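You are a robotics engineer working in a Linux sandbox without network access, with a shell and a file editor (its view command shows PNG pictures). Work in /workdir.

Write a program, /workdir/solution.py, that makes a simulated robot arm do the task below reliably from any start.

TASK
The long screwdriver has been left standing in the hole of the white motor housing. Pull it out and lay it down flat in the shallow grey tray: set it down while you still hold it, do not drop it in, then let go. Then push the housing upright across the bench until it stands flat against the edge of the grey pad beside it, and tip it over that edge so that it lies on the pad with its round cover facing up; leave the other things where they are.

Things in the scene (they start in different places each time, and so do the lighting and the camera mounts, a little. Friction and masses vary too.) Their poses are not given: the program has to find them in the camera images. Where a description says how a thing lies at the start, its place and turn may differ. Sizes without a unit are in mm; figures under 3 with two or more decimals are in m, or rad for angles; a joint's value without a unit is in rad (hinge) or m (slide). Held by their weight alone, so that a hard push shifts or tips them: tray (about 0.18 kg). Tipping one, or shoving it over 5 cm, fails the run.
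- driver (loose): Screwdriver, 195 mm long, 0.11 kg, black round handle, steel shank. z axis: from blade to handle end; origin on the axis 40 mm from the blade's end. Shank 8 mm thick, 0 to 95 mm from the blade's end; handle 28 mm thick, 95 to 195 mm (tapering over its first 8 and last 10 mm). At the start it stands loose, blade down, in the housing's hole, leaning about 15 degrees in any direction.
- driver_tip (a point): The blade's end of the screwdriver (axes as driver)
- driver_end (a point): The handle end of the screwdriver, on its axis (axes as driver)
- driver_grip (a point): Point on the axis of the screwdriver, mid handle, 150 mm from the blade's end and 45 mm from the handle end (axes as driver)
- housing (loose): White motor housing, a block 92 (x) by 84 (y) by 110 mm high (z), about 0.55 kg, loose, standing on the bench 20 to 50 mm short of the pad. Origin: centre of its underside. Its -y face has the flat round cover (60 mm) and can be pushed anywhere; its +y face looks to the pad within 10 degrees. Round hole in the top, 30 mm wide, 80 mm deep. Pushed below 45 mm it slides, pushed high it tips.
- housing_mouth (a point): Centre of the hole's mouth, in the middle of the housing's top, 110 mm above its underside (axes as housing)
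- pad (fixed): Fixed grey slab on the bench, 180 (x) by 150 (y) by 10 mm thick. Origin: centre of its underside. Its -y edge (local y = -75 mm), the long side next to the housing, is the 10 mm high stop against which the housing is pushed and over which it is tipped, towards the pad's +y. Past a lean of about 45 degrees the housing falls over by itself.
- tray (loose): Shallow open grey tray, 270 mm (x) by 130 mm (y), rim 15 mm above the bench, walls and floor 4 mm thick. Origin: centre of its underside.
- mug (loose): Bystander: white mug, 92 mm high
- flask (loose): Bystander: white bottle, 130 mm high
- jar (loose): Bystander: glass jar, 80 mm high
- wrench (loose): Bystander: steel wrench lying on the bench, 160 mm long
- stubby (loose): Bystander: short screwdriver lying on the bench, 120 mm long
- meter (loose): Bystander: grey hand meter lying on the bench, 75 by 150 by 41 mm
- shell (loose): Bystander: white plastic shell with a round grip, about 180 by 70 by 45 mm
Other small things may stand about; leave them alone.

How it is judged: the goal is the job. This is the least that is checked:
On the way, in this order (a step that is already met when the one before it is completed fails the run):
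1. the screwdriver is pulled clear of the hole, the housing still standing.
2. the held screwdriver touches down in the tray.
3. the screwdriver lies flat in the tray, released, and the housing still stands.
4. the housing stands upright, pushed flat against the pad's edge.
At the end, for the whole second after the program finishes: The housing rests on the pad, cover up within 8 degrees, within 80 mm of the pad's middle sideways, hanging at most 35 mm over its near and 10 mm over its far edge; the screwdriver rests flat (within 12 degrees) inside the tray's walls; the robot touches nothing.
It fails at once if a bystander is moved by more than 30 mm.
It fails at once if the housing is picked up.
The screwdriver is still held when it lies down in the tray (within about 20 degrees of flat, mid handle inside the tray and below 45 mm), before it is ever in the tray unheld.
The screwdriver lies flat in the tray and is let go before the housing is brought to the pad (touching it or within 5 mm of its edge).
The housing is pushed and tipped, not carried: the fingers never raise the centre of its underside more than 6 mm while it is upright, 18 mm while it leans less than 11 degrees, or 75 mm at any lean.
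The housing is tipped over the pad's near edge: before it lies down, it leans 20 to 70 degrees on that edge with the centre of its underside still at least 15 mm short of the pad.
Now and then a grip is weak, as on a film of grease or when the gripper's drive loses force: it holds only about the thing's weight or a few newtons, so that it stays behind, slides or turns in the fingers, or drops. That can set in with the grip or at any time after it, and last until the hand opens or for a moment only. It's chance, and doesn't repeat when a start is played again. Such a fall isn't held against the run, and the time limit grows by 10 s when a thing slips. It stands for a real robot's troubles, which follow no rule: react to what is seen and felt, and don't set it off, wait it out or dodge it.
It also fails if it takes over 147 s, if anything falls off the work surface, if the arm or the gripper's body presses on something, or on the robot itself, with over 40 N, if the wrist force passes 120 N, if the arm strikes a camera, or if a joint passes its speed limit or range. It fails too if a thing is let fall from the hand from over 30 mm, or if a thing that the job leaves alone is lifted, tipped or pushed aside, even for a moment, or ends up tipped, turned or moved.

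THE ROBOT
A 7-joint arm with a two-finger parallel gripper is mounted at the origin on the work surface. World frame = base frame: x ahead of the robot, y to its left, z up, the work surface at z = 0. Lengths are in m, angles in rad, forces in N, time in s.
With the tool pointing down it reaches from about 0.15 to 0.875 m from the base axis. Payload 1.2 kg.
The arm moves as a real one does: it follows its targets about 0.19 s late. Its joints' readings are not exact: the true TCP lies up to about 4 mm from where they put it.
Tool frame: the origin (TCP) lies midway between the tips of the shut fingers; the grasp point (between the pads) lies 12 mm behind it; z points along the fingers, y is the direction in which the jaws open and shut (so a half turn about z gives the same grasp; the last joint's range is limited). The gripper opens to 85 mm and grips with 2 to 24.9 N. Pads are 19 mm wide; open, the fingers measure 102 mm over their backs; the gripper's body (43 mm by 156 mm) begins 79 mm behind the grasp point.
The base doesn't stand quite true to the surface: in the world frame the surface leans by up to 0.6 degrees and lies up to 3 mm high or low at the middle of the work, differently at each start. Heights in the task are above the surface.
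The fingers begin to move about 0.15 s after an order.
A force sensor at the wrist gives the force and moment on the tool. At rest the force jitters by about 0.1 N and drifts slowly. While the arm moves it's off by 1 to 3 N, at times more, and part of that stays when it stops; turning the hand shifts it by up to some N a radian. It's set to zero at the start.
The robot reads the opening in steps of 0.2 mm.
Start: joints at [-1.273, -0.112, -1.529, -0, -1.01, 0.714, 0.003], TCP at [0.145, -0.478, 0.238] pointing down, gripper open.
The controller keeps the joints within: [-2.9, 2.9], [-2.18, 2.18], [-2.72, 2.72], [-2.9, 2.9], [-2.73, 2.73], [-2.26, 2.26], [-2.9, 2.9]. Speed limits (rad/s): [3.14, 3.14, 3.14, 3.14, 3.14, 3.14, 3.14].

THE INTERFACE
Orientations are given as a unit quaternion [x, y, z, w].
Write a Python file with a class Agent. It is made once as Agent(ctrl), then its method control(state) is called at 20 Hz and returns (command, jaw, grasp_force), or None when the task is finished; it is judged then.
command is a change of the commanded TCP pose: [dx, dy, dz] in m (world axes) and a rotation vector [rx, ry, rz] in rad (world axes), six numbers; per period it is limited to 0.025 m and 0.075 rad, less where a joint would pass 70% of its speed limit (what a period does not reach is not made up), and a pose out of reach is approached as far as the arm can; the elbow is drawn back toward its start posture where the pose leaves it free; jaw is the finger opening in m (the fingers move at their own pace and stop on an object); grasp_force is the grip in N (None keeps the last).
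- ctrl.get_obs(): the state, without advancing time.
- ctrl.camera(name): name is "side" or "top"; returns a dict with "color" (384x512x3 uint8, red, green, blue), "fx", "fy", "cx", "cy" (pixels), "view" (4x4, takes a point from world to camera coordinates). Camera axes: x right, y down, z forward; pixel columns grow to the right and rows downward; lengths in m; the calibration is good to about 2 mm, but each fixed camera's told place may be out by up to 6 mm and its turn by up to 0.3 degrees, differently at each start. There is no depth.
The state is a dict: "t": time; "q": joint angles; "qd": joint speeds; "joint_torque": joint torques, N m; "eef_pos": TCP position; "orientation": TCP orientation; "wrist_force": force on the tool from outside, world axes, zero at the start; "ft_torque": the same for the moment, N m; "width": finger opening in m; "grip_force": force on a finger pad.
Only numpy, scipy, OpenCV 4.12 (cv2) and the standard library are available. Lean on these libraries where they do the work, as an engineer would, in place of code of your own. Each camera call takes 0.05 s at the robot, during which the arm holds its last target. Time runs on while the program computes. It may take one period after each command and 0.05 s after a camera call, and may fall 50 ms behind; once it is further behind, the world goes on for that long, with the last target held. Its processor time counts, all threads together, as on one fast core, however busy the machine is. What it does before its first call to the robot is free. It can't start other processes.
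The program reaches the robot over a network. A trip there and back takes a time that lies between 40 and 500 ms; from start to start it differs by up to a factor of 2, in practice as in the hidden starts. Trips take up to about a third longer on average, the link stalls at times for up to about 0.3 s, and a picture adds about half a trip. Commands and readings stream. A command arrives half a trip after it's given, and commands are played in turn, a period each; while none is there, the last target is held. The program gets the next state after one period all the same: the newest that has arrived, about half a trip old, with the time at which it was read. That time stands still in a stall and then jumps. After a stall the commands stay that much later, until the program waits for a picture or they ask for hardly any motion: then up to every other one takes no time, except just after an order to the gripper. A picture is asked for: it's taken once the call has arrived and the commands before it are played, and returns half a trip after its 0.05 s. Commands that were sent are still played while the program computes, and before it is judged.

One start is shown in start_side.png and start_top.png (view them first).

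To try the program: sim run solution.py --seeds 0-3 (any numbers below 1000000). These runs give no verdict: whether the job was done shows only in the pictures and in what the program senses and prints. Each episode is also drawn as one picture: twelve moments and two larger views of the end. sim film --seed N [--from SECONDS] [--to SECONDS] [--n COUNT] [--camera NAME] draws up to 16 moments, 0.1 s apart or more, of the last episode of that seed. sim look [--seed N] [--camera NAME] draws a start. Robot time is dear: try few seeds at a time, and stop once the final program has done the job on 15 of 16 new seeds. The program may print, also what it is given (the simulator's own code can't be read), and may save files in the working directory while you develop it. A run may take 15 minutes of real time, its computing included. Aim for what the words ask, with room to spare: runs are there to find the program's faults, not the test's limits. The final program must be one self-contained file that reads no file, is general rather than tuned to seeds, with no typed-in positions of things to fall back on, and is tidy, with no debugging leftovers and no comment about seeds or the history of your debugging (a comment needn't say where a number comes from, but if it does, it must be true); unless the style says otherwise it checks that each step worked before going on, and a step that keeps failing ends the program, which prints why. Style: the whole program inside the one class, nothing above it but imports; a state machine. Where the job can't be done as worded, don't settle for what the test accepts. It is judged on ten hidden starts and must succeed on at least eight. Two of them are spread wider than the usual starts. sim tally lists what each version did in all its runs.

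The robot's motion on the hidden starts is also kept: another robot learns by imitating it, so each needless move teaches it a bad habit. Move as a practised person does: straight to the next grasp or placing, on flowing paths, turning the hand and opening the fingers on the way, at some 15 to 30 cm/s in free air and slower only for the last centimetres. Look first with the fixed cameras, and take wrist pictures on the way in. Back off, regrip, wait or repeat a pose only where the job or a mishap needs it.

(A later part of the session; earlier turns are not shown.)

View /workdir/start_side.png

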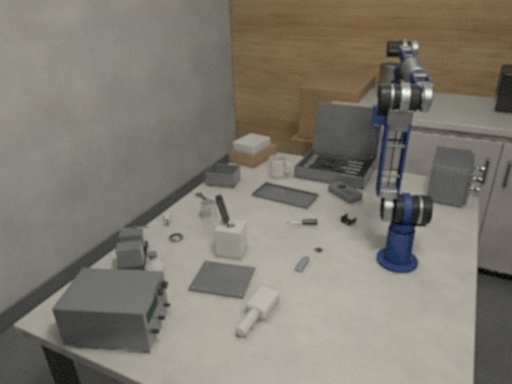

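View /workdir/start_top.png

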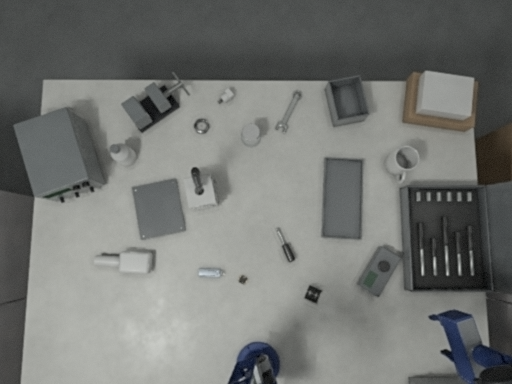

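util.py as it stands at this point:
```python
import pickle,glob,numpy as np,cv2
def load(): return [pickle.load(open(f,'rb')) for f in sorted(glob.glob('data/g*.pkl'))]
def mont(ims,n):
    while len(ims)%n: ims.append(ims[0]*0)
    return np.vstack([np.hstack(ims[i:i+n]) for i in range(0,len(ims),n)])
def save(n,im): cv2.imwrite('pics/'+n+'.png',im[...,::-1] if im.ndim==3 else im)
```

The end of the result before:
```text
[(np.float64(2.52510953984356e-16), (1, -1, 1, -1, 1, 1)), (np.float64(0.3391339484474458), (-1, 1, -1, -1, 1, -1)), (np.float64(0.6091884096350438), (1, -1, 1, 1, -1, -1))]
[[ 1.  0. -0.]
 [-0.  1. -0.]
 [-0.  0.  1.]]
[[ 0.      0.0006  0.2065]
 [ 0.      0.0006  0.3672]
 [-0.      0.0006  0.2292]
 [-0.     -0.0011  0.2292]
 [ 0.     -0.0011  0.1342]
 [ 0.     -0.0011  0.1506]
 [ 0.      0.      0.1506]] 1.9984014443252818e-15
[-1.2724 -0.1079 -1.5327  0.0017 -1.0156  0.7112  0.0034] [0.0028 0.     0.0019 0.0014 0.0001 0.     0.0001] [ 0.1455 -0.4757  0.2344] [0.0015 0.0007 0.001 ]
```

```bash
cd /workdir; cat > perc.py <<'E'
import numpy as np, cv2
from scipy.optimize import minimize
from scipy.spatial.transform import Rotation as Rot
class P:
    PAD=np.array([.180,.150,.010]); TRAY=np.array([.270,.130,.015]); HOUSING=np.array([.092,.084,.110])
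    def __init__(s): s.shift={'top':np.zeros(3),'side':np.zeros(3)}
    def prep(self,name,pic):
        view=dict(pic,name=name)
        rgb=pic['color'].astype(np.float32)
        view['log']=np.log(cv2.GaussianBlur(rgb.mean(2),(0,0),.6)+10)
        view['blue']=(rgb[...,2]-rgb[...,:2].mean(2))/(rgb.mean(2)+20)
        return view
    def eye(self,view):
        return -view['view'][:3,:3].T@view['view'][:3,3]+self.shift[view['name']]
    def project(self,view,pts):
        c=(pts-self.eye(view))@view['view'][:3,:3].T
        return c[...,:2]/c[...,2:]*[view['fx'],view['fy']]+[view['cx'],view['cy']]
    @staticmethod
    def sample(img,uv):
        m=uv.astype(np.float32).reshape(len(uv),-1,2)
        return cv2.remap(img,m,None,cv2.INTER_LINEAR,borderMode=cv2.BORDER_REPLICATE).reshape(uv.shape[:-1])
    @staticmethod
    def place(poses,pts):
        c,s=np.cos(poses[:,2:3]),np.sin(poses[:,2:3]); p=pts.reshape(-1,3)
        w=np.stack([poses[:,:1]+c*p[:,0]-s*p[:,1],poses[:,1:2]+s*p[:,0]+c*p[:,1],0*c+p[:,2]],-1)
        return w.reshape(len(poses),*pts.shape)
    @staticmethod
    def grid(*axes):
        return np.stack(np.meshgrid(*axes,indexing='ij'),-1).reshape(-1,len(axes))
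    def climb(self,score,start,steps,rounds=7):
        best=np.array(start,float); offs=self.grid(*[[0,-1,1]]*len(best))*steps
        for _ in range(rounds):
            s=score(best+offs); best=best+offs[s.argmax()]; offs=offs*.7
        return best,s.max()
    def box_edges(self,view,pose,size):
        """visible edges: ends (E,2,3) local, outline flag"""
        eye=Rot.from_euler('z',-pose[2]).apply(self.eye(view)-[pose[0],pose[1],0])
        centre=np.array([0,0,size[2]/2]); ends=[];outline=[]
        for k in range(3):
            i,j=(k+1)%3,(k+2)%3
            for a in (-1,1):
                for b in (-1,1):
                    faces=sum(int(s*(eye-centre)[n]>size[n]/2) for s,n in((a,i),(b,j)))
                    if faces:
                        e=np.zeros((2,3)); e[:,i]=a;e[:,j]=b;e[:,k]=[-1,1]
                        ends.append(centre+e*size/2); outline.append(faces==1)
        return np.array(ends),np.array(outline)
    def edge_steps(self,view,poses,size,gap=1.0):
        ends,outline=self.box_edges(view,poses.mean(0),size)
        uv=self.project(view,self.place(poses,ends))
        d=uv[:,:,1]-uv[:,:,0]; length=np.linalg.norm(d,axis=-1)
        n=d[...,::-1]*[1,-1]/length[...,None]
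        n*=np.sign(((uv.mean(2)-uv.mean((1,2))[:,None])*n).sum(-1))[...,None]
        pts=uv[:,:,:1]+d[:,:,None]*np.linspace(.08,.92,12)[:,None]
        n=n[:,:,None]*gap
        return self.sample(view['log'],pts+n)-self.sample(view['log'],pts-n),length,outline
    def slab_score(self,view,poses,size):
        step,length,outline=self.edge_steps(view,poses,size)
        return (np.tanh(step/.4).mean(2)*length)[:,outline].sum(1)/length[:,outline].sum(1)
    def find_slab(self,views,size):
        top=views[0]; cell=.004; axis=np.arange(-.64,.64,cell)
        plane=self.grid(axis,axis,[size[2]])+[.55,0,0]
        flat=self.sample(top['log'],self.project(top,plane).reshape(len(axis),-1,2))
        mid=len(axis)/2; hx,hy=np.round(size[:2]/2/cell).astype(int); found=[]
        for yaw in np.arange(-90,90,4.):
            M=cv2.getRotationMatrix2D((mid,mid),-yaw,1)
            im=cv2.warpAffine(flat,M,flat.shape,borderMode=cv2.BORDER_REPLICATE)
            gx=cv2.blur(np.tanh((np.roll(im,-2,0)-np.roll(im,2,0))/.2),(2*hy-3,1))
            gy=cv2.blur(np.tanh((np.roll(im,-2,1)-np.roll(im,2,1))/.2),(1,2*hx-3))
            s=np.roll(gx,-hx,0)-np.roll(gx,hx,0)+np.roll(gy,-hy,1)-np.roll(gy,hy,1)
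            _,v,_,at=cv2.minMaxLoc(s)
            col,row=cv2.invertAffineTransform(M)@[*at,1]
            found.append((v,.55+(row-mid)*cell,(col-mid)*cell,np.radians(yaw)))
        found=np.array(sorted(found,reverse=True)[:6])
        fits=[self.climb(lambda p:self.slab_score(top,p,size),f[1:],[.003,.003,.025]) for f in found]
        return max(fits,key=lambda f:f[1])
    def handle_score(self,view,end,axis,img=None):
        img=view['log'] if img is None else img
        s=np.linspace(.012,.088,7)
        mid=end[:,None]-axis[:,None]*s[:,None]
        ray=end-self.eye(view); ray/=np.linalg.norm(ray,axis=1)[:,None]
        side=np.cross(axis,ray); sin=np.linalg.norm(side,axis=1)[:,None]+1e-9; side/=sin
        along=np.cross(ray,side)
        cos=np.abs((axis*ray).sum(1))[:,None]
        rim=[mid+side[:,None]*.014,mid-side[:,None]*.014,(end-axis*.002+along*.012*cos)[:,None]+side[:,None]*np.array([-.005,.005])[:,None],(end-axis*.096-along*.012*cos)[:,None]+side[:,None]*np.array([-.005,.005])[:,None]]
        out=[side,-side,along,-along]
        st=[]
        for r,o in zip(rim,out):
            o=o[:,None]*.004
            st.append(np.tanh((self.sample(img,self.project(view,r+o))-self.sample(img,self.project(view,r-o)))/.4).mean(1))
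        w=np.maximum(sin[:,0],.35)
        return (st[0]+st[1])*w+.4*st[2]+.2*st[3]
    def standing(self,p):
        lean=p[:,3] if p.shape[1]>3 else np.full(len(p),.268)
        u=np.c_[np.cos(p[:,2]),np.sin(p[:,2]),0*lean]
        axis=u*np.sin(lean)[:,None]+np.cos(lean)[:,None]*[0,0,1]
        tip=np.c_[p[:,:2],0*lean+.031]-.011*u
        return tip+.195*axis,axis
    def housing_score(self,views,poses):
        total=0
        for view in views:
            step,length,_=self.edge_steps(view,poses,self.HOUSING)
            total=total+(np.abs(np.tanh(step/.08).mean(2))*np.minimum(length,30)).sum(1)/30
        return total
    def survey(self,views):
        top,side=views
        pad,sp=self.find_slab(views,self.PAD); tray,st=self.find_slab(views,self.TRAY)
        g=self.grid(*[np.arange(-.024,.025,.003)]*2,[0])+pad
        f=lambda p:self.slab_score(side,p,self.PAD)
        pad2,s2=self.climb(f,g[f(g).argmax()],[.002,.002,.01])
        self.shift['side']=np.r_[pad[:2]-pad2[:2],0]
        best=None
        g=self.grid(np.arange(-.08,.081,.005),np.arange(-.19,-.115,.005),[0]); 
        g=np.vstack([g,-g])
        g=self.place(pad[None],g)[0]
        g=np.c_[np.repeat(g[:,:2],16,0),np.tile(np.arange(16)*np.pi/8,len(g))]
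        f=lambda p:sum(self.handle_score(v,*self.standing(p)) for v in views)
        s=f(g)
        drv,sd=max((self.climb(f,g[i],[.002,.002,.12]) for i in np.argsort(-s)[:6]),key=lambda r:r[1])
        g=self.grid(*[np.arange(-.012,.013,.003)]*2,np.arange(-.3,.31,.05))+[*drv[:2],pad[2]]
        f=lambda p:self.housing_score(views,p)
        hs,sh=self.climb(f,g[f(g).argmax()],[.0015,.0015,.025])
        return dict(pad=pad,tray=tray,drv=drv,hs=hs,sc=np.array([sp,st,s2,sd,sh]),dyaw=pad2[2]-pad[2])
E
cat > t1.py <<'E'
from util import *; from perc import *; import time
np.set_printoptions(precision=2,suppress=True,linewidth=200)
ims=[]
for k,d in enumerate(load()):
    p=P(); t=time.process_time(); V=[p.prep(n,d[n][0]) for n in('top','side')]; r=p.survey(V); t=time.process_time()-t
    rel=Rot.from_euler('z',-r['pad'][2]).apply(np.r_[r['hs'][:2]-r['pad'][:2],0])
    print(k,'%.2f'%t,r['sc'],'shift',p.shift['side'][:2]*1e3,'%.1f'%np.degrees(r['dyaw']),'h-d',(r['hs'][:2]-r['drv'][:2])*1e3,'rel',rel[:2]*1e3,'%.1f'%np.degrees(r['hs'][2]-r['pad'][2]),r['hs'],r['tray'])
    for v in V:
        c=p.project(v,np.r_[r['hs'][:2],.11]); Z=4;W=81
        im=cv2.resize(cv2.getRectSubPix(v['color'],(W,W),tuple(c)),None,fx=Z,fy=Z,interpolation=cv2.INTER_CUBIC)
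        T=lambda x:tuple(np.round((p.project(v,x)-c+W/2)*Z-.5).astype(int))
        for pose,size in((r['pad'],p.PAD),(r['hs'],p.HOUSING),(r['tray'],p.TRAY)):
            for e in p.place(pose[None],p.box_edges(v,pose,size)[0])[0]:
                for x in e: cv2.circle(im,T(x),2,(255,0,0),-1)
        e,a=p.standing(r['drv'][None]); cv2.line(im,T(e[0]),T(e[0]-.1*a[0]),(0,255,0),1)
        ims.append(im)
save('m1',mont(ims[:24],6));save('m2',mont(ims[24:48],6))
E
python3 t1.py
```

View /workdir/pics/m1.png

View /workdir/pics/m2.png

```text
0 1.17 [0.64 0.62 0.24 1.08 2.79] shift [  9.79 -30.12] -1.2 h-d [16.59  7.39] rel [-69.41 203.42] 16.0 [ 0.25 -0.38  0.29] [ 0.59 -0.18  0.18]
1 0.98 [0.66 0.66 0.25 1.16 4.34] shift [  3.2  -11.52] -1.6 h-d [16.59 -2.11] rel [-62.56 193.65] -21.6 [ 0.25 -0.38 -0.36] [ 0.62 -0.32  0.12]
2 0.96 [0.61 0.63 0.14 1.32 4.99] shift [  0.42 -30.12] -1.6 h-d [-11.82  -8.82] rel [ 30.71 174.94] -2.5 [ 0.35 -0.41 -0.03] [ 0.57 -0.31  0.07]
3 1.02 [0.64 0.54 0.24 1.36 4.81] shift [ 21.   -28.86] 0.4 h-d [ -8.82 -13.86] rel [ 39.13 174.02] -14.9 [ 0.37 -0.41 -0.26] [ 0.57 -0.27  0.23]
4 1.03 [0.59 0.72 0.47 2.99 8.23] shift [ 2.31 -9.  ] 1.5 h-d [-3.07 -5.85] rel [  -7.44 -146.39] 5.9 [0.62 0.2  0.26] [ 0.62 -0.16  0.07]
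5 1.02 [0.61 0.7  0.55 2.89 5.51] shift [-0.54 -4.46] -0.1 h-d [-5.82 -0.18] rel [  -7.77 -140.67] -8.7 [ 0.52 -0.   -0.34] [ 0.47 -0.25 -0.21]
6 1.02 [0.58 0.62 0.29 1.21 2.96] shift [ -2.   -21.34] -0.7 h-d [10.18 -7.86] rel [-69.63 187.96] 13.8 [ 0.24 -0.4   0.27] [ 0.61 -0.31  0.14]
7 0.93 [0.55 0.69 0.58 2.9  7.01] shift [-7.69 -2.76] -1.0 h-d [ 6.   -0.74] rel [  -6.2  -140.02] 5.6 [ 0.56  0.01 -0.04] [ 0.51 -0.14  0.03]
8 0.93 [0.62 0.67 0.14 1.11 5.71] shift [-0.79 29.45] -1.8 h-d [  9.   -11.15] rel [ 38.68 160.88] -2.5 [ 0.35 -0.38 -0.02] [ 0.57 -0.28 -0.04]
9 1.06 [0.64 0.55 0.04 0.93 5.22] shift [-0.54 12.72] -0.4 h-d [16.59  9.77] rel [-33.49 141.06] -7.2 [ 0.29 -0.44 -0.13] [ 0.53 -0.11 -0.11]
10 1.15 [0.64 0.59 0.19 1.   3.88] shift [-25.21 -30.12] 1.6 h-d [  6.36 -10.5 ] rel [ -7.68 108.87] 14.8 [ 0.31 -0.47  0.28] [ 0.5  -0.33  0.14]
11 1.09 [0.59 0.77 0.51 2.18 6.07] shift [-11.37  -5.59] 0.3 h-d [ 4.17 -3.18] rel [ -13.79 -149.92] 4.6 [0.51 0.02 0.14] [ 0.59 -0.33 -0.07]
12 1.15 [0.5  0.68 0.27 1.47 4.49] shift [  2.5  -17.77] 1.5 h-d [-11.91 -16.59] rel [  -8.12 -128.06] -3.2 [ 0.74 -0.3  -1.45] [ 0.58 -0.2   0.08]
13 1.03 [0.6  0.61 0.22 1.15 3.43] shift [  6.6  -14.02] 0.1 h-d [ -9.   -14.06] rel [-93.21 182.01] -19.0 [ 0.23 -0.4  -0.34] [ 0.55 -0.27 -0.05]
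14 1.04 [0.58 0.7  0.17 0.85 5.62] shift [-2.91 29.31] -1.4 h-d [-6.63 -2.51] rel [ -6.57 112.66] -11.4 [ 0.82 -0.19  0.03] [ 0.53 -0.31  0.23]
15 1.07 [0.51 0.61 0.55 2.42 8.09] shift [ 5.46 -3.44] -0.4 h-d [-0.94 -0.4 ] rel [   4.77 -145.43] -5.9 [ 0.45  0.16 -0.24] [ 0.6  -0.26  0.09]
16 1.06 [0.47 0.65 0.59 2.62 8.6 ] shift [-12.84   3.6 ] -0.1 h-d [-1.25  0.15] rel [   2.7  -164.22] 6.0 [0.62 0.09 0.03] [ 0.49 -0.2   0.23]
17 1.08 [0.55 0.64 0.64 2.23 5.29] shift [-13.14  13.73] 0.1 h-d [-2.42  0.4 ] rel [ -13.18 -156.89] -2.3 [ 0.64  0.01 -0.11] [ 0.53 -0.32 -0.22]
18 1.03 [0.67 0.58 0.15 1.29 4.56] shift [-24.26  17.71] 1.7 h-d [ 8.53 16.16] rel [-52.72 141.07] -18.9 [ 0.27 -0.44 -0.34] [ 0.63 -0.16  0.  ]
19 1.04 [0.57 0.64 0.61 2.94 9.02] shift [-7.31 -1.44] 0.2 h-d [-4.5   0.75] rel [  12.96 -163.32] 1.4 [ 0.52 -0.02  0.05] [ 0.5  -0.26 -0.23]
20 1.04 [0.51 0.73 0.62 2.4  9.24] shift [-6.95  7.74] -0.7 h-d [ 4.5  -9.49] rel [  -1.74 -151.34] -7.7 [ 0.63 -0.06 -0.16] [ 0.57 -0.3  -0.24]
21 1.03 [0.59 0.68 0.21 1.04 4.22] shift [ 23.64 -30.12] 1.3 h-d [ -7.25 -11.08] rel [-77.92 185.24] 17.5 [ 0.24 -0.4   0.33] [ 0.55 -0.34 -0.23]
22 1.12 [0.59 0.69 0.19 0.78 5.87] shift [  9.9 -17. ] -1.0 h-d [-9.57  3.68] rel [ -8.64 158.31] -7.0 [ 0.31 -0.43 -0.11] [ 0.53 -0.16 -0.1 ]
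23 1.07 [0.57 0.6  0.32 0.87 3.43] shift [-30.12  19.71] -1.7 h-d [-9.11 10.14] rel [-68.16 196.31] 16.1 [ 0.75 -0.13  0.49] [ 0.49 -0.32 -0.06]
```

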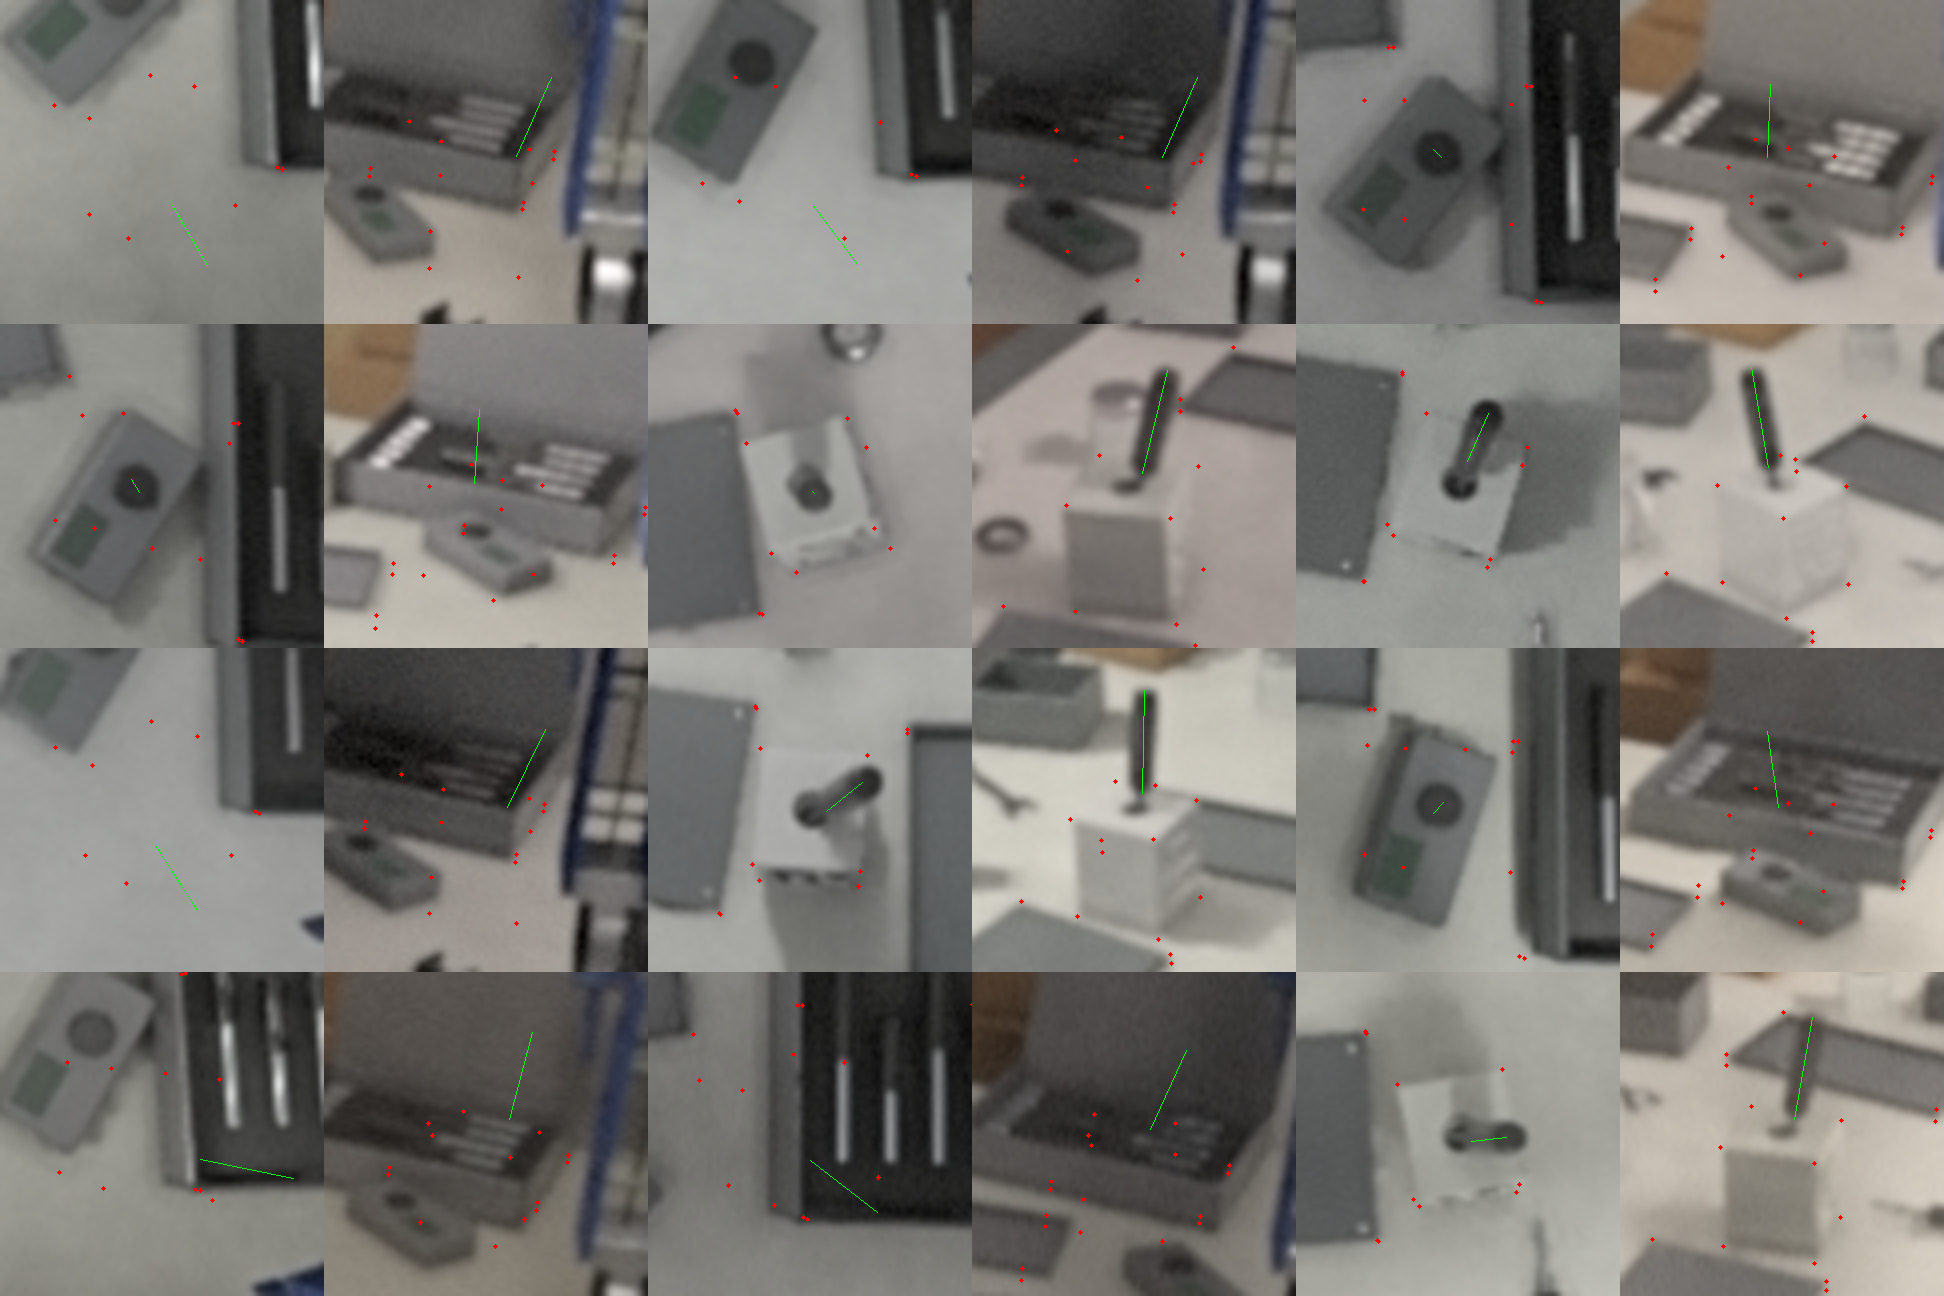

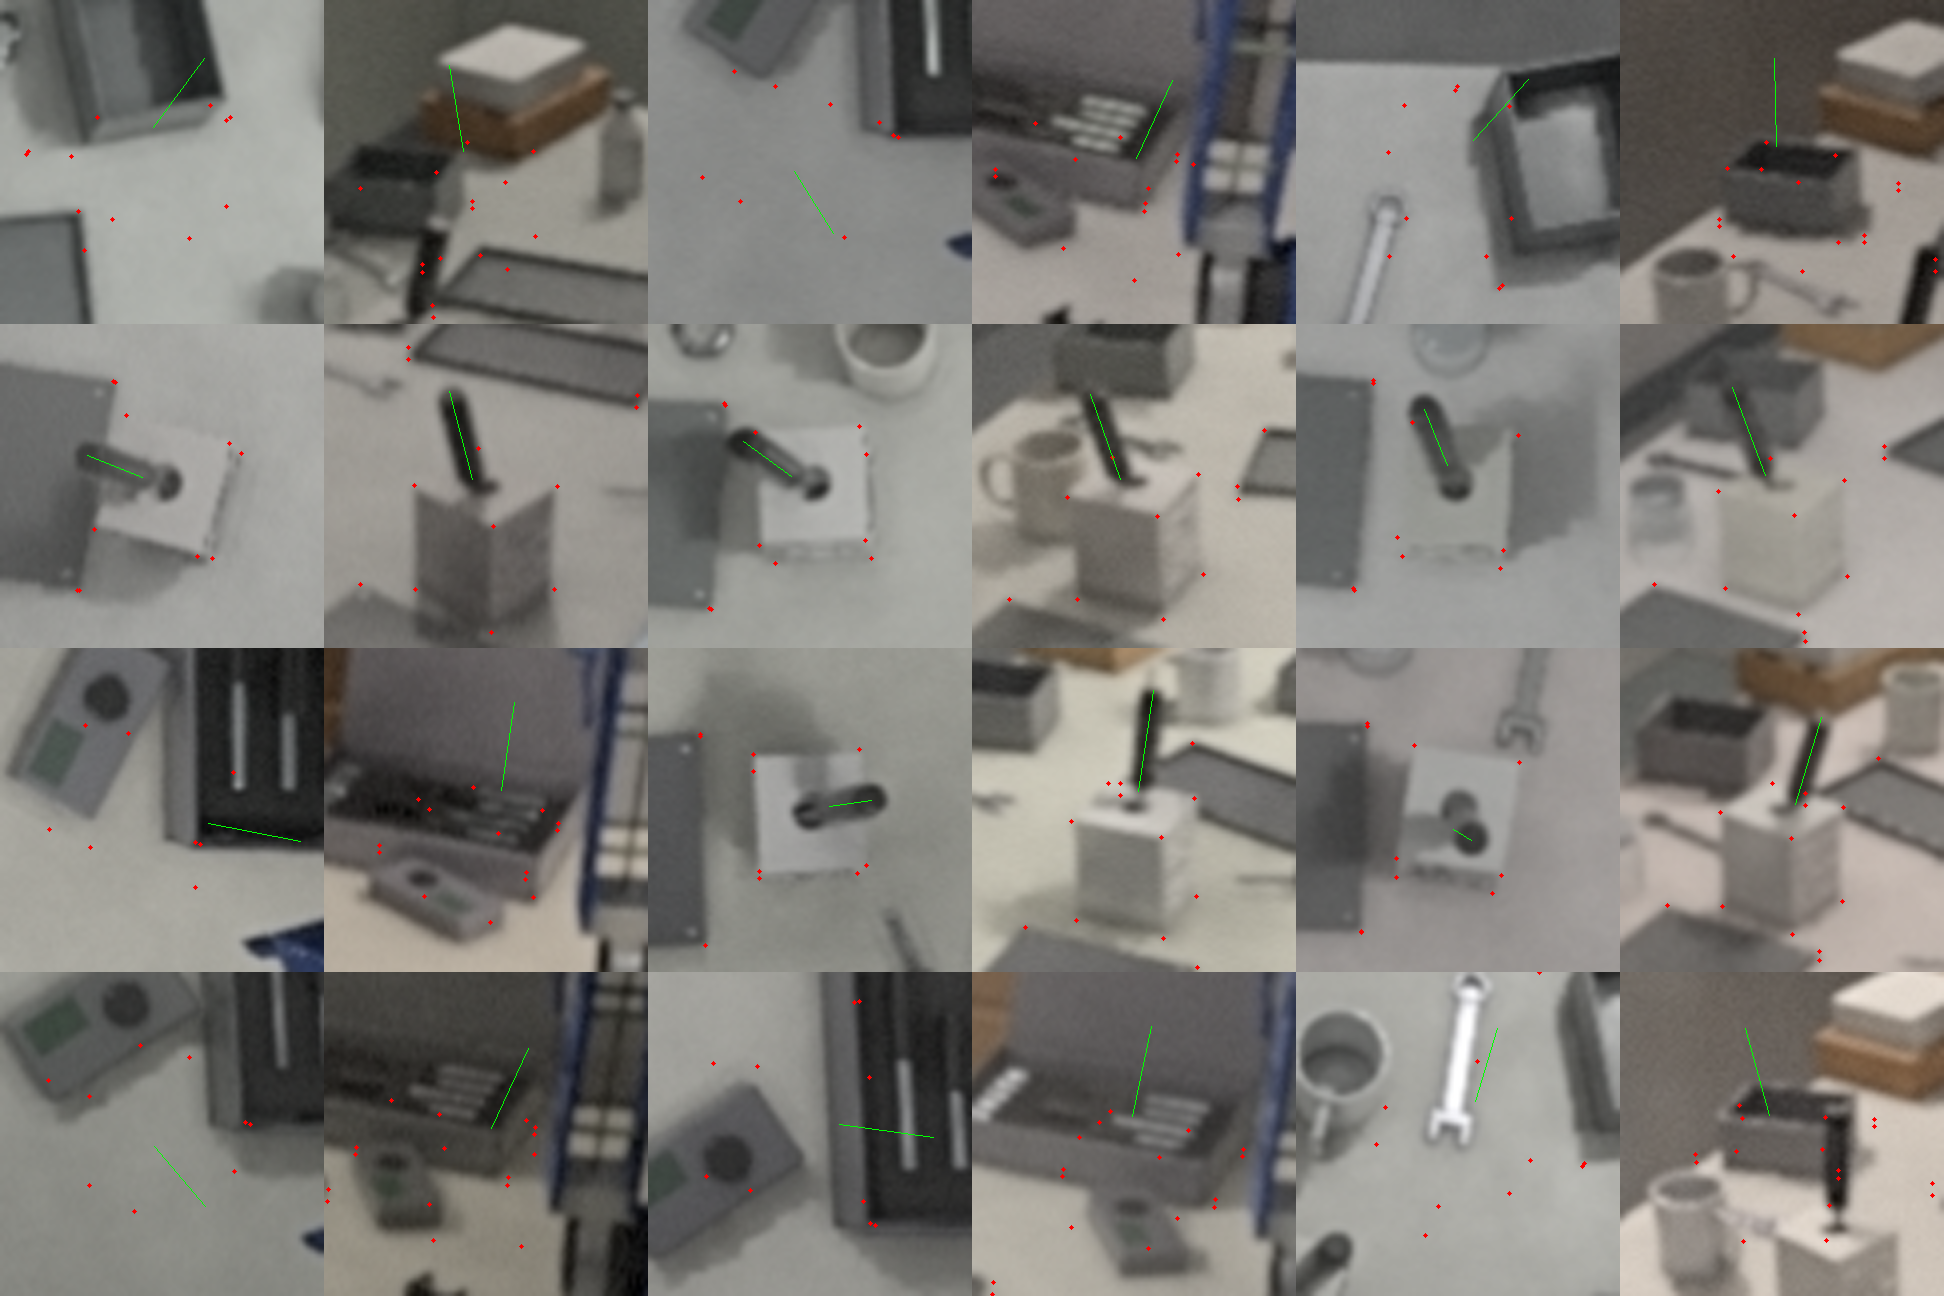

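```bash
cd /workdir; python3 - <<'E'
s=open('perc.py').read()
a=s.index('    def find_slab'); b=s.index('    def handle_score')
s=s[:a]+'''    def find_slabs(self,top,sizes):
        cell=.005; axis=np.arange(-.6,.6,cell); mid=len(axis)/2
        plane=self.grid(axis,axis,[.012])+[.55,0,0]
        flat=self.sample(top['log'],self.project(top,plane).reshape(len(axis),-1,2))
        found=[[] for _ in sizes]
        for yaw in np.arange(-45,45,5.):
            M=cv2.getRotationMatrix2D((mid,mid),-yaw,1)
            im=cv2.warpAffine(flat,M,flat.shape,borderMode=cv2.BORDER_REPLICATE)
            gx,gy=(np.tanh((np.roll(im,-2,k)-np.roll(im,2,k))/.2) for k in (0,1))
            rough=np.abs(gx)+np.abs(gy)
            for size,hits in zip(sizes,found):
                half=np.round(size[:2]/2/cell).astype(int)
                for turn,(hx,hy) in ((0,half),(90,half[::-1])):
                    ex,ey=cv2.blur(gx,(2*hy-3,1)),cv2.blur(gy,(1,2*hx-3))
                    s=np.roll(ex,-hx,0)-np.roll(ex,hx,0)+np.roll(ey,-hy,1)-np.roll(ey,hy,1)-3*cv2.blur(rough,(2*hy-9,2*hx-9))
                    _,v,_,at=cv2.minMaxLoc(s)
                    col,row=cv2.invertAffineTransform(M)@[*at,1]
                    hits.append((v,.55+(row-mid)*cell,(col-mid)*cell,np.radians(yaw+turn)))
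        out=[]
        for size,hits in zip(sizes,found):
            h=max(hits); far=max([x[0] for x in hits if np.hypot(x[1]-h[1],x[2]-h[2])>.05]+[0])
            out.append((self.climb(lambda p:self.slab_score(top,p,size),h[1:],[.003,.003,.025])[0],h[0],far))
        return out
    def hole_score(self,view,xy):
        a=np.arange(16)*np.pi/8; ring=np.c_[np.cos(a),np.sin(a),0*a]
        mouth=np.c_[xy,np.full(len(xy),.11)][:,None]
        inner,outer=(self.sample(view['log'],self.project(view,mouth+r*ring)) for r in (.011,.019))
        return np.tanh((outer-inner)/.3).mean(1)
'''+s[b:]
a=s.index('    def survey')
s=s[:a]+'''    def survey(self,views):
        top,side=views
        (pad,sp,fp),(tray,st,ft)=self.find_slabs(top,[self.PAD,self.TRAY])
        g=self.grid(*[np.arange(-.024,.025,.004)]*2,[0])+pad
        f=lambda p:self.slab_score(side,p,self.PAD)
        pad2,s2=self.climb(f,g[f(g).argmax()],[.002,.002,.01],5)
        self.shift['side']=np.r_[pad[:2]-pad2[:2],0]
        g=self.grid(np.arange(-.08,.081,.006),np.arange(-.2,-.115,.006),[0]); 
        g=np.vstack([g,-g])
        g=self.place(pad[None],g)[0]
        g=g[np.argsort(-self.hole_score(top,g[:,:2]))[:150]]
        g=np.c_[np.repeat(g[:,:2],16,0),np.tile(np.arange(16)*np.pi/8,len(g))]
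        one=lambda v,p:self.handle_score(v,*self.standing(p))+self.hole_score(v,p[:,:2])
        f=lambda p:one(top,p)+one(side,p)
        s=f(g)
        drv,sd=max((self.climb(f,g[i],[.002,.002,.12],4) for i in np.argsort(-s)[:4]),key=lambda r:r[1])
        g=self.grid(*[np.arange(-.006,.007,.003)]*2,np.arange(-.3,.31,.05))+[*drv[:2],pad[2]]
        f=lambda p:self.housing_score(views,p)
        yaw=g[f(g).argmax(),2]
        self.first=drv.copy()
        full=lambda v,p:one(v,p[:,[0,1,3]])+.4*self.housing_score([v],p[:,:3])
        fit=np.r_[drv[:2],yaw,drv[2]]
        for _ in range(2):
            a,b=(self.climb(lambda p:full(v,np.c_[p,np.tile(fit[2:],(len(p),1))]),fit[:2],[.0015,.0015],5)[0] for v in views)
            self.shift['side'][:2]+=a-b; fit[:2]=a
            fit[2:],sh=self.climb(lambda p:sum(full(v,np.c_[np.tile(a,(len(p),1)),p]) for v in views),fit[2:],[.03,.06],5)
        hs=fit[:3]; drv=fit[[0,1,3]]
        e,a=self.standing(drv[None])
        def ax(p): return np.c_[p[:,3:],np.sqrt(1-(p[:,3:]**2).sum(1))]
        fr,_=self.climb(lambda p:sum(self.handle_score(v,p[:,:3]+.05*ax(p),ax(p)) for v in views),np.r_[e[0]-.05*a[0],a[0,:2]],[.001,.001,.001,.015,.015])
        return dict(pad=pad,tray=tray,drv=drv,hs=hs,sc=np.array([sp,fp,st,ft,s2,sd,sh]),dyaw=pad2[2]-pad[2],d=(fr[:3]-e[0]+.05*a[0])*1e3,lean=np.degrees(np.arcsin(np.hypot(*fr[3:]))),ps=pad[:2]-pad2[:2])
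'''
open('perc.py','w').write(s)
s=open('t1.py').read()
s=s.replace("'h-d',(r['hs'][:2]-r['drv'][:2])*1e3","'2nd',(p.shift['side'][:2]-r['ps'])*1e3,'free',r['d'],'%.1f'%r['lean']").replace("precision=2","precision=1").replace(",r['hs'],r['tray'])",")")
open('t1.py','w').write(s)
E
python3 t1.py
```

View /workdir/pics/m1.png

View /workdir/pics/m2.png

```text
0 0.25 [3.4 1.8 3.5 2.3 0.5 3.  5.7] shift [10.6 -3. ] 0.5 2nd [-2.6  1.5] free [ 0.9  0.8 -2.5] 12.9 rel [   1.3 -146.2] -8.2
1 0.26 [3.6 1.6 3.4 1.5 0.6 4.3 7.7] shift [0.1 1.9] -0.2 2nd [-0.3 -4.1] free [ 1.2 -1.7 -0.9] 15.8 rel [ -12.4 -143. ] -6.9
2 0.26 [2.8 2.3 3.5 2.1 0.4 3.5 6.4] shift [-2.3 -4.9] -1.5 2nd [0.  1.1] free [ 0.  -0.1 -0.9] 16.8 rel [   0.  -155.2] 8.2
3 0.25 [3.2 2.1 3.4 2.  0.5 4.4 7.1] shift [ 2.1 -6.3] -0.4 2nd [ 3.4 -1. ] free [-1.2  1.8  1.9] 17.4 rel [ -10.6 -154.5] -5.7
4 0.24 [3.5 1.8 3.5 1.8 0.5 4.3 7.6] shift [-3.7 -7.7] 1.5 2nd [-6.6  1.2] free [ 0.5 -0.9 -2.2] 14.5 rel [  -7.1 -141.1] 10.1
5 0.25 [3.6 1.8 3.5 1.7 0.6 4.1 6. ] shift [ 0.5 -5.2] -0.3 2nd [ 0.5 -0.2] free [-0.7  1.1 -2.2] 18.1 rel [  -2.9 -141. ] -6.0
6 0.25 [3.5 2.  3.5 1.7 0.6 2.9 5.6] shift [-4.6  4.4] -0.8 2nd [0.3 2.2] free [ 0.   2.3 -2.8] 12.5 rel [  18.6 -146.9] -2.9
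7 0.25 [3.5 1.6 3.4 1.8 0.6 4.3 7.1] shift [-5.6 -2.8] -1.1 2nd [ 2.1 -0.1] free [-1.3  2.6 -1. ] 18.5 rel [  -6.6 -140.1] 5.7
8 0.24 [3.1 1.8 3.3 1.8 0.5 3.9 7.4] shift [5.7 1.9] 1.0 2nd [ 0.2 -3.6] free [-0.7  1.7  1.8] 17.2 rel [  18.  -156.2] -1.8
9 0.23 [3.  2.3 3.5 1.7 0.5 3.2 6.5] shift [ 12.8 -20.9] 0.2 2nd [-1.9 -0.2] free [-1.   0.7 -2.8] 17.5 rel [   5.2 -148. ] 5.7
10 0.23 [3.3 1.7 3.3 1.7 0.4 3.5 6.4] shift [  5.3 -15.2] 0.8 2nd [ 0. -3.] free [-0.2  2.9 -0. ] 18.2 rel [  14.8 -158.3] -6.7
11 0.23 [3.4 1.9 3.4 1.7 0.5 3.3 5.7] shift [-11.3  -4.5] 0.3 2nd [-0.3  0.6] free [ 0.2  2.5 -1.5] 17.9 rel [ -14.1 -149.8] 4.5
12 0.23 [2.3 2.3 3.4 2.1 0.6 1.4 2.7] shift [-18.5  16.9] 1.0 2nd [-8.   0.1] free [-1.4 -0.4 -2.8] 17.9 rel [ -66. -183.] 19.0
13 0.23 [2.6 2.2 3.5 2.  0.6 3.9 6.9] shift [9.2 1.4] 1.0 2nd [0.8 1.4] free [-0.1 -0.1 -1.3] 15.8 rel [ -15.4 -135.7] -6.3
14 0.25 [3.3 2.2 3.3 1.9 0.5 4.2 7.6] shift [-4.1  0.8] -0.7 2nd [ 2.8 -0.3] free [-1.3  2.9  1.6] 17.4 rel [ -10.1 -164.2] 3.3
15 0.24 [3.  2.1 2.9 1.8 0.5 3.8 7.3] shift [  9.  -11.3] -0.4 2nd [ 3.5 -7.8] free [-1.3  0.9 -1.8] 14.1 rel [   7.3 -147. ] -5.7
16 0.22 [2.4 2.3 3.4 1.9 0.6 3.8 7.2] shift [-13.4   6.7] -0.1 2nd [-0.5  2.9] free [-0.1 -0.4 -3.1] 15.3 rel [   5.8 -163.9] 4.8
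17 0.22 [3.5 1.7 3.5 1.7 0.6 3.3 5.4] shift [-10.7  12.8] -0.2 2nd [ 2.6 -1. ] free [ 0.2 -0.1 -0.5] 14.9 rel [ -11.4 -154.5] -0.7
18 0.22 [3.5 1.4 3.3 1.3 0.5 4.1 7.6] shift [  4.7 -11.5] -0.6 2nd [ 0.7 -5. ] free [ 0.2  0.7 -0.3] 16.5 rel [  -6.2 -164.4] -10.6
19 0.22 [3.3 2.5 3.3 1.8 0.6 4.2 7.8] shift [-7.7  1.6] 0.4 2nd [0.  2.8] free [ 0.8  1.2 -0.5] 18.2 rel [  12.  -163.2] 1.0
20 0.25 [2.8 2.1 3.3 1.8 0.6 3.3 7.1] shift [-4.6  3.9] 0.0 2nd [ 1.4 -4.1] free [-0.   1.3 -3.1] 14.4 rel [  -2.6 -152.3] -8.6
21 0.21 [3.3 2.2 3.5 1.9 0.7 4.7 7.3] shift [14.  -2.7] 1.2 2nd [-1.4 -1. ] free [ 0.6 -1.3 -2.2] 19.2 rel [ -14.3 -147.4] 6.5
22 0.26 [3.6 2.4 3.6 1.8 0.5 4.  7. ] shift [ 7.8 -8.3] 0.8 2nd [ 3.3 -0.8] free [-0.8 -0.2 -2.9] 15.7 rel [  24.6 -150.4] 7.1
23 0.22 [2.9 2.  3.2 1.7 0.4 4.4 7.5] shift [  4.3 -11. ] -0.4 2nd [1.5 0.1] free [ 0.6 -0.1 -2.1] 17.6 rel [   5.5 -138.1] -7.3
```

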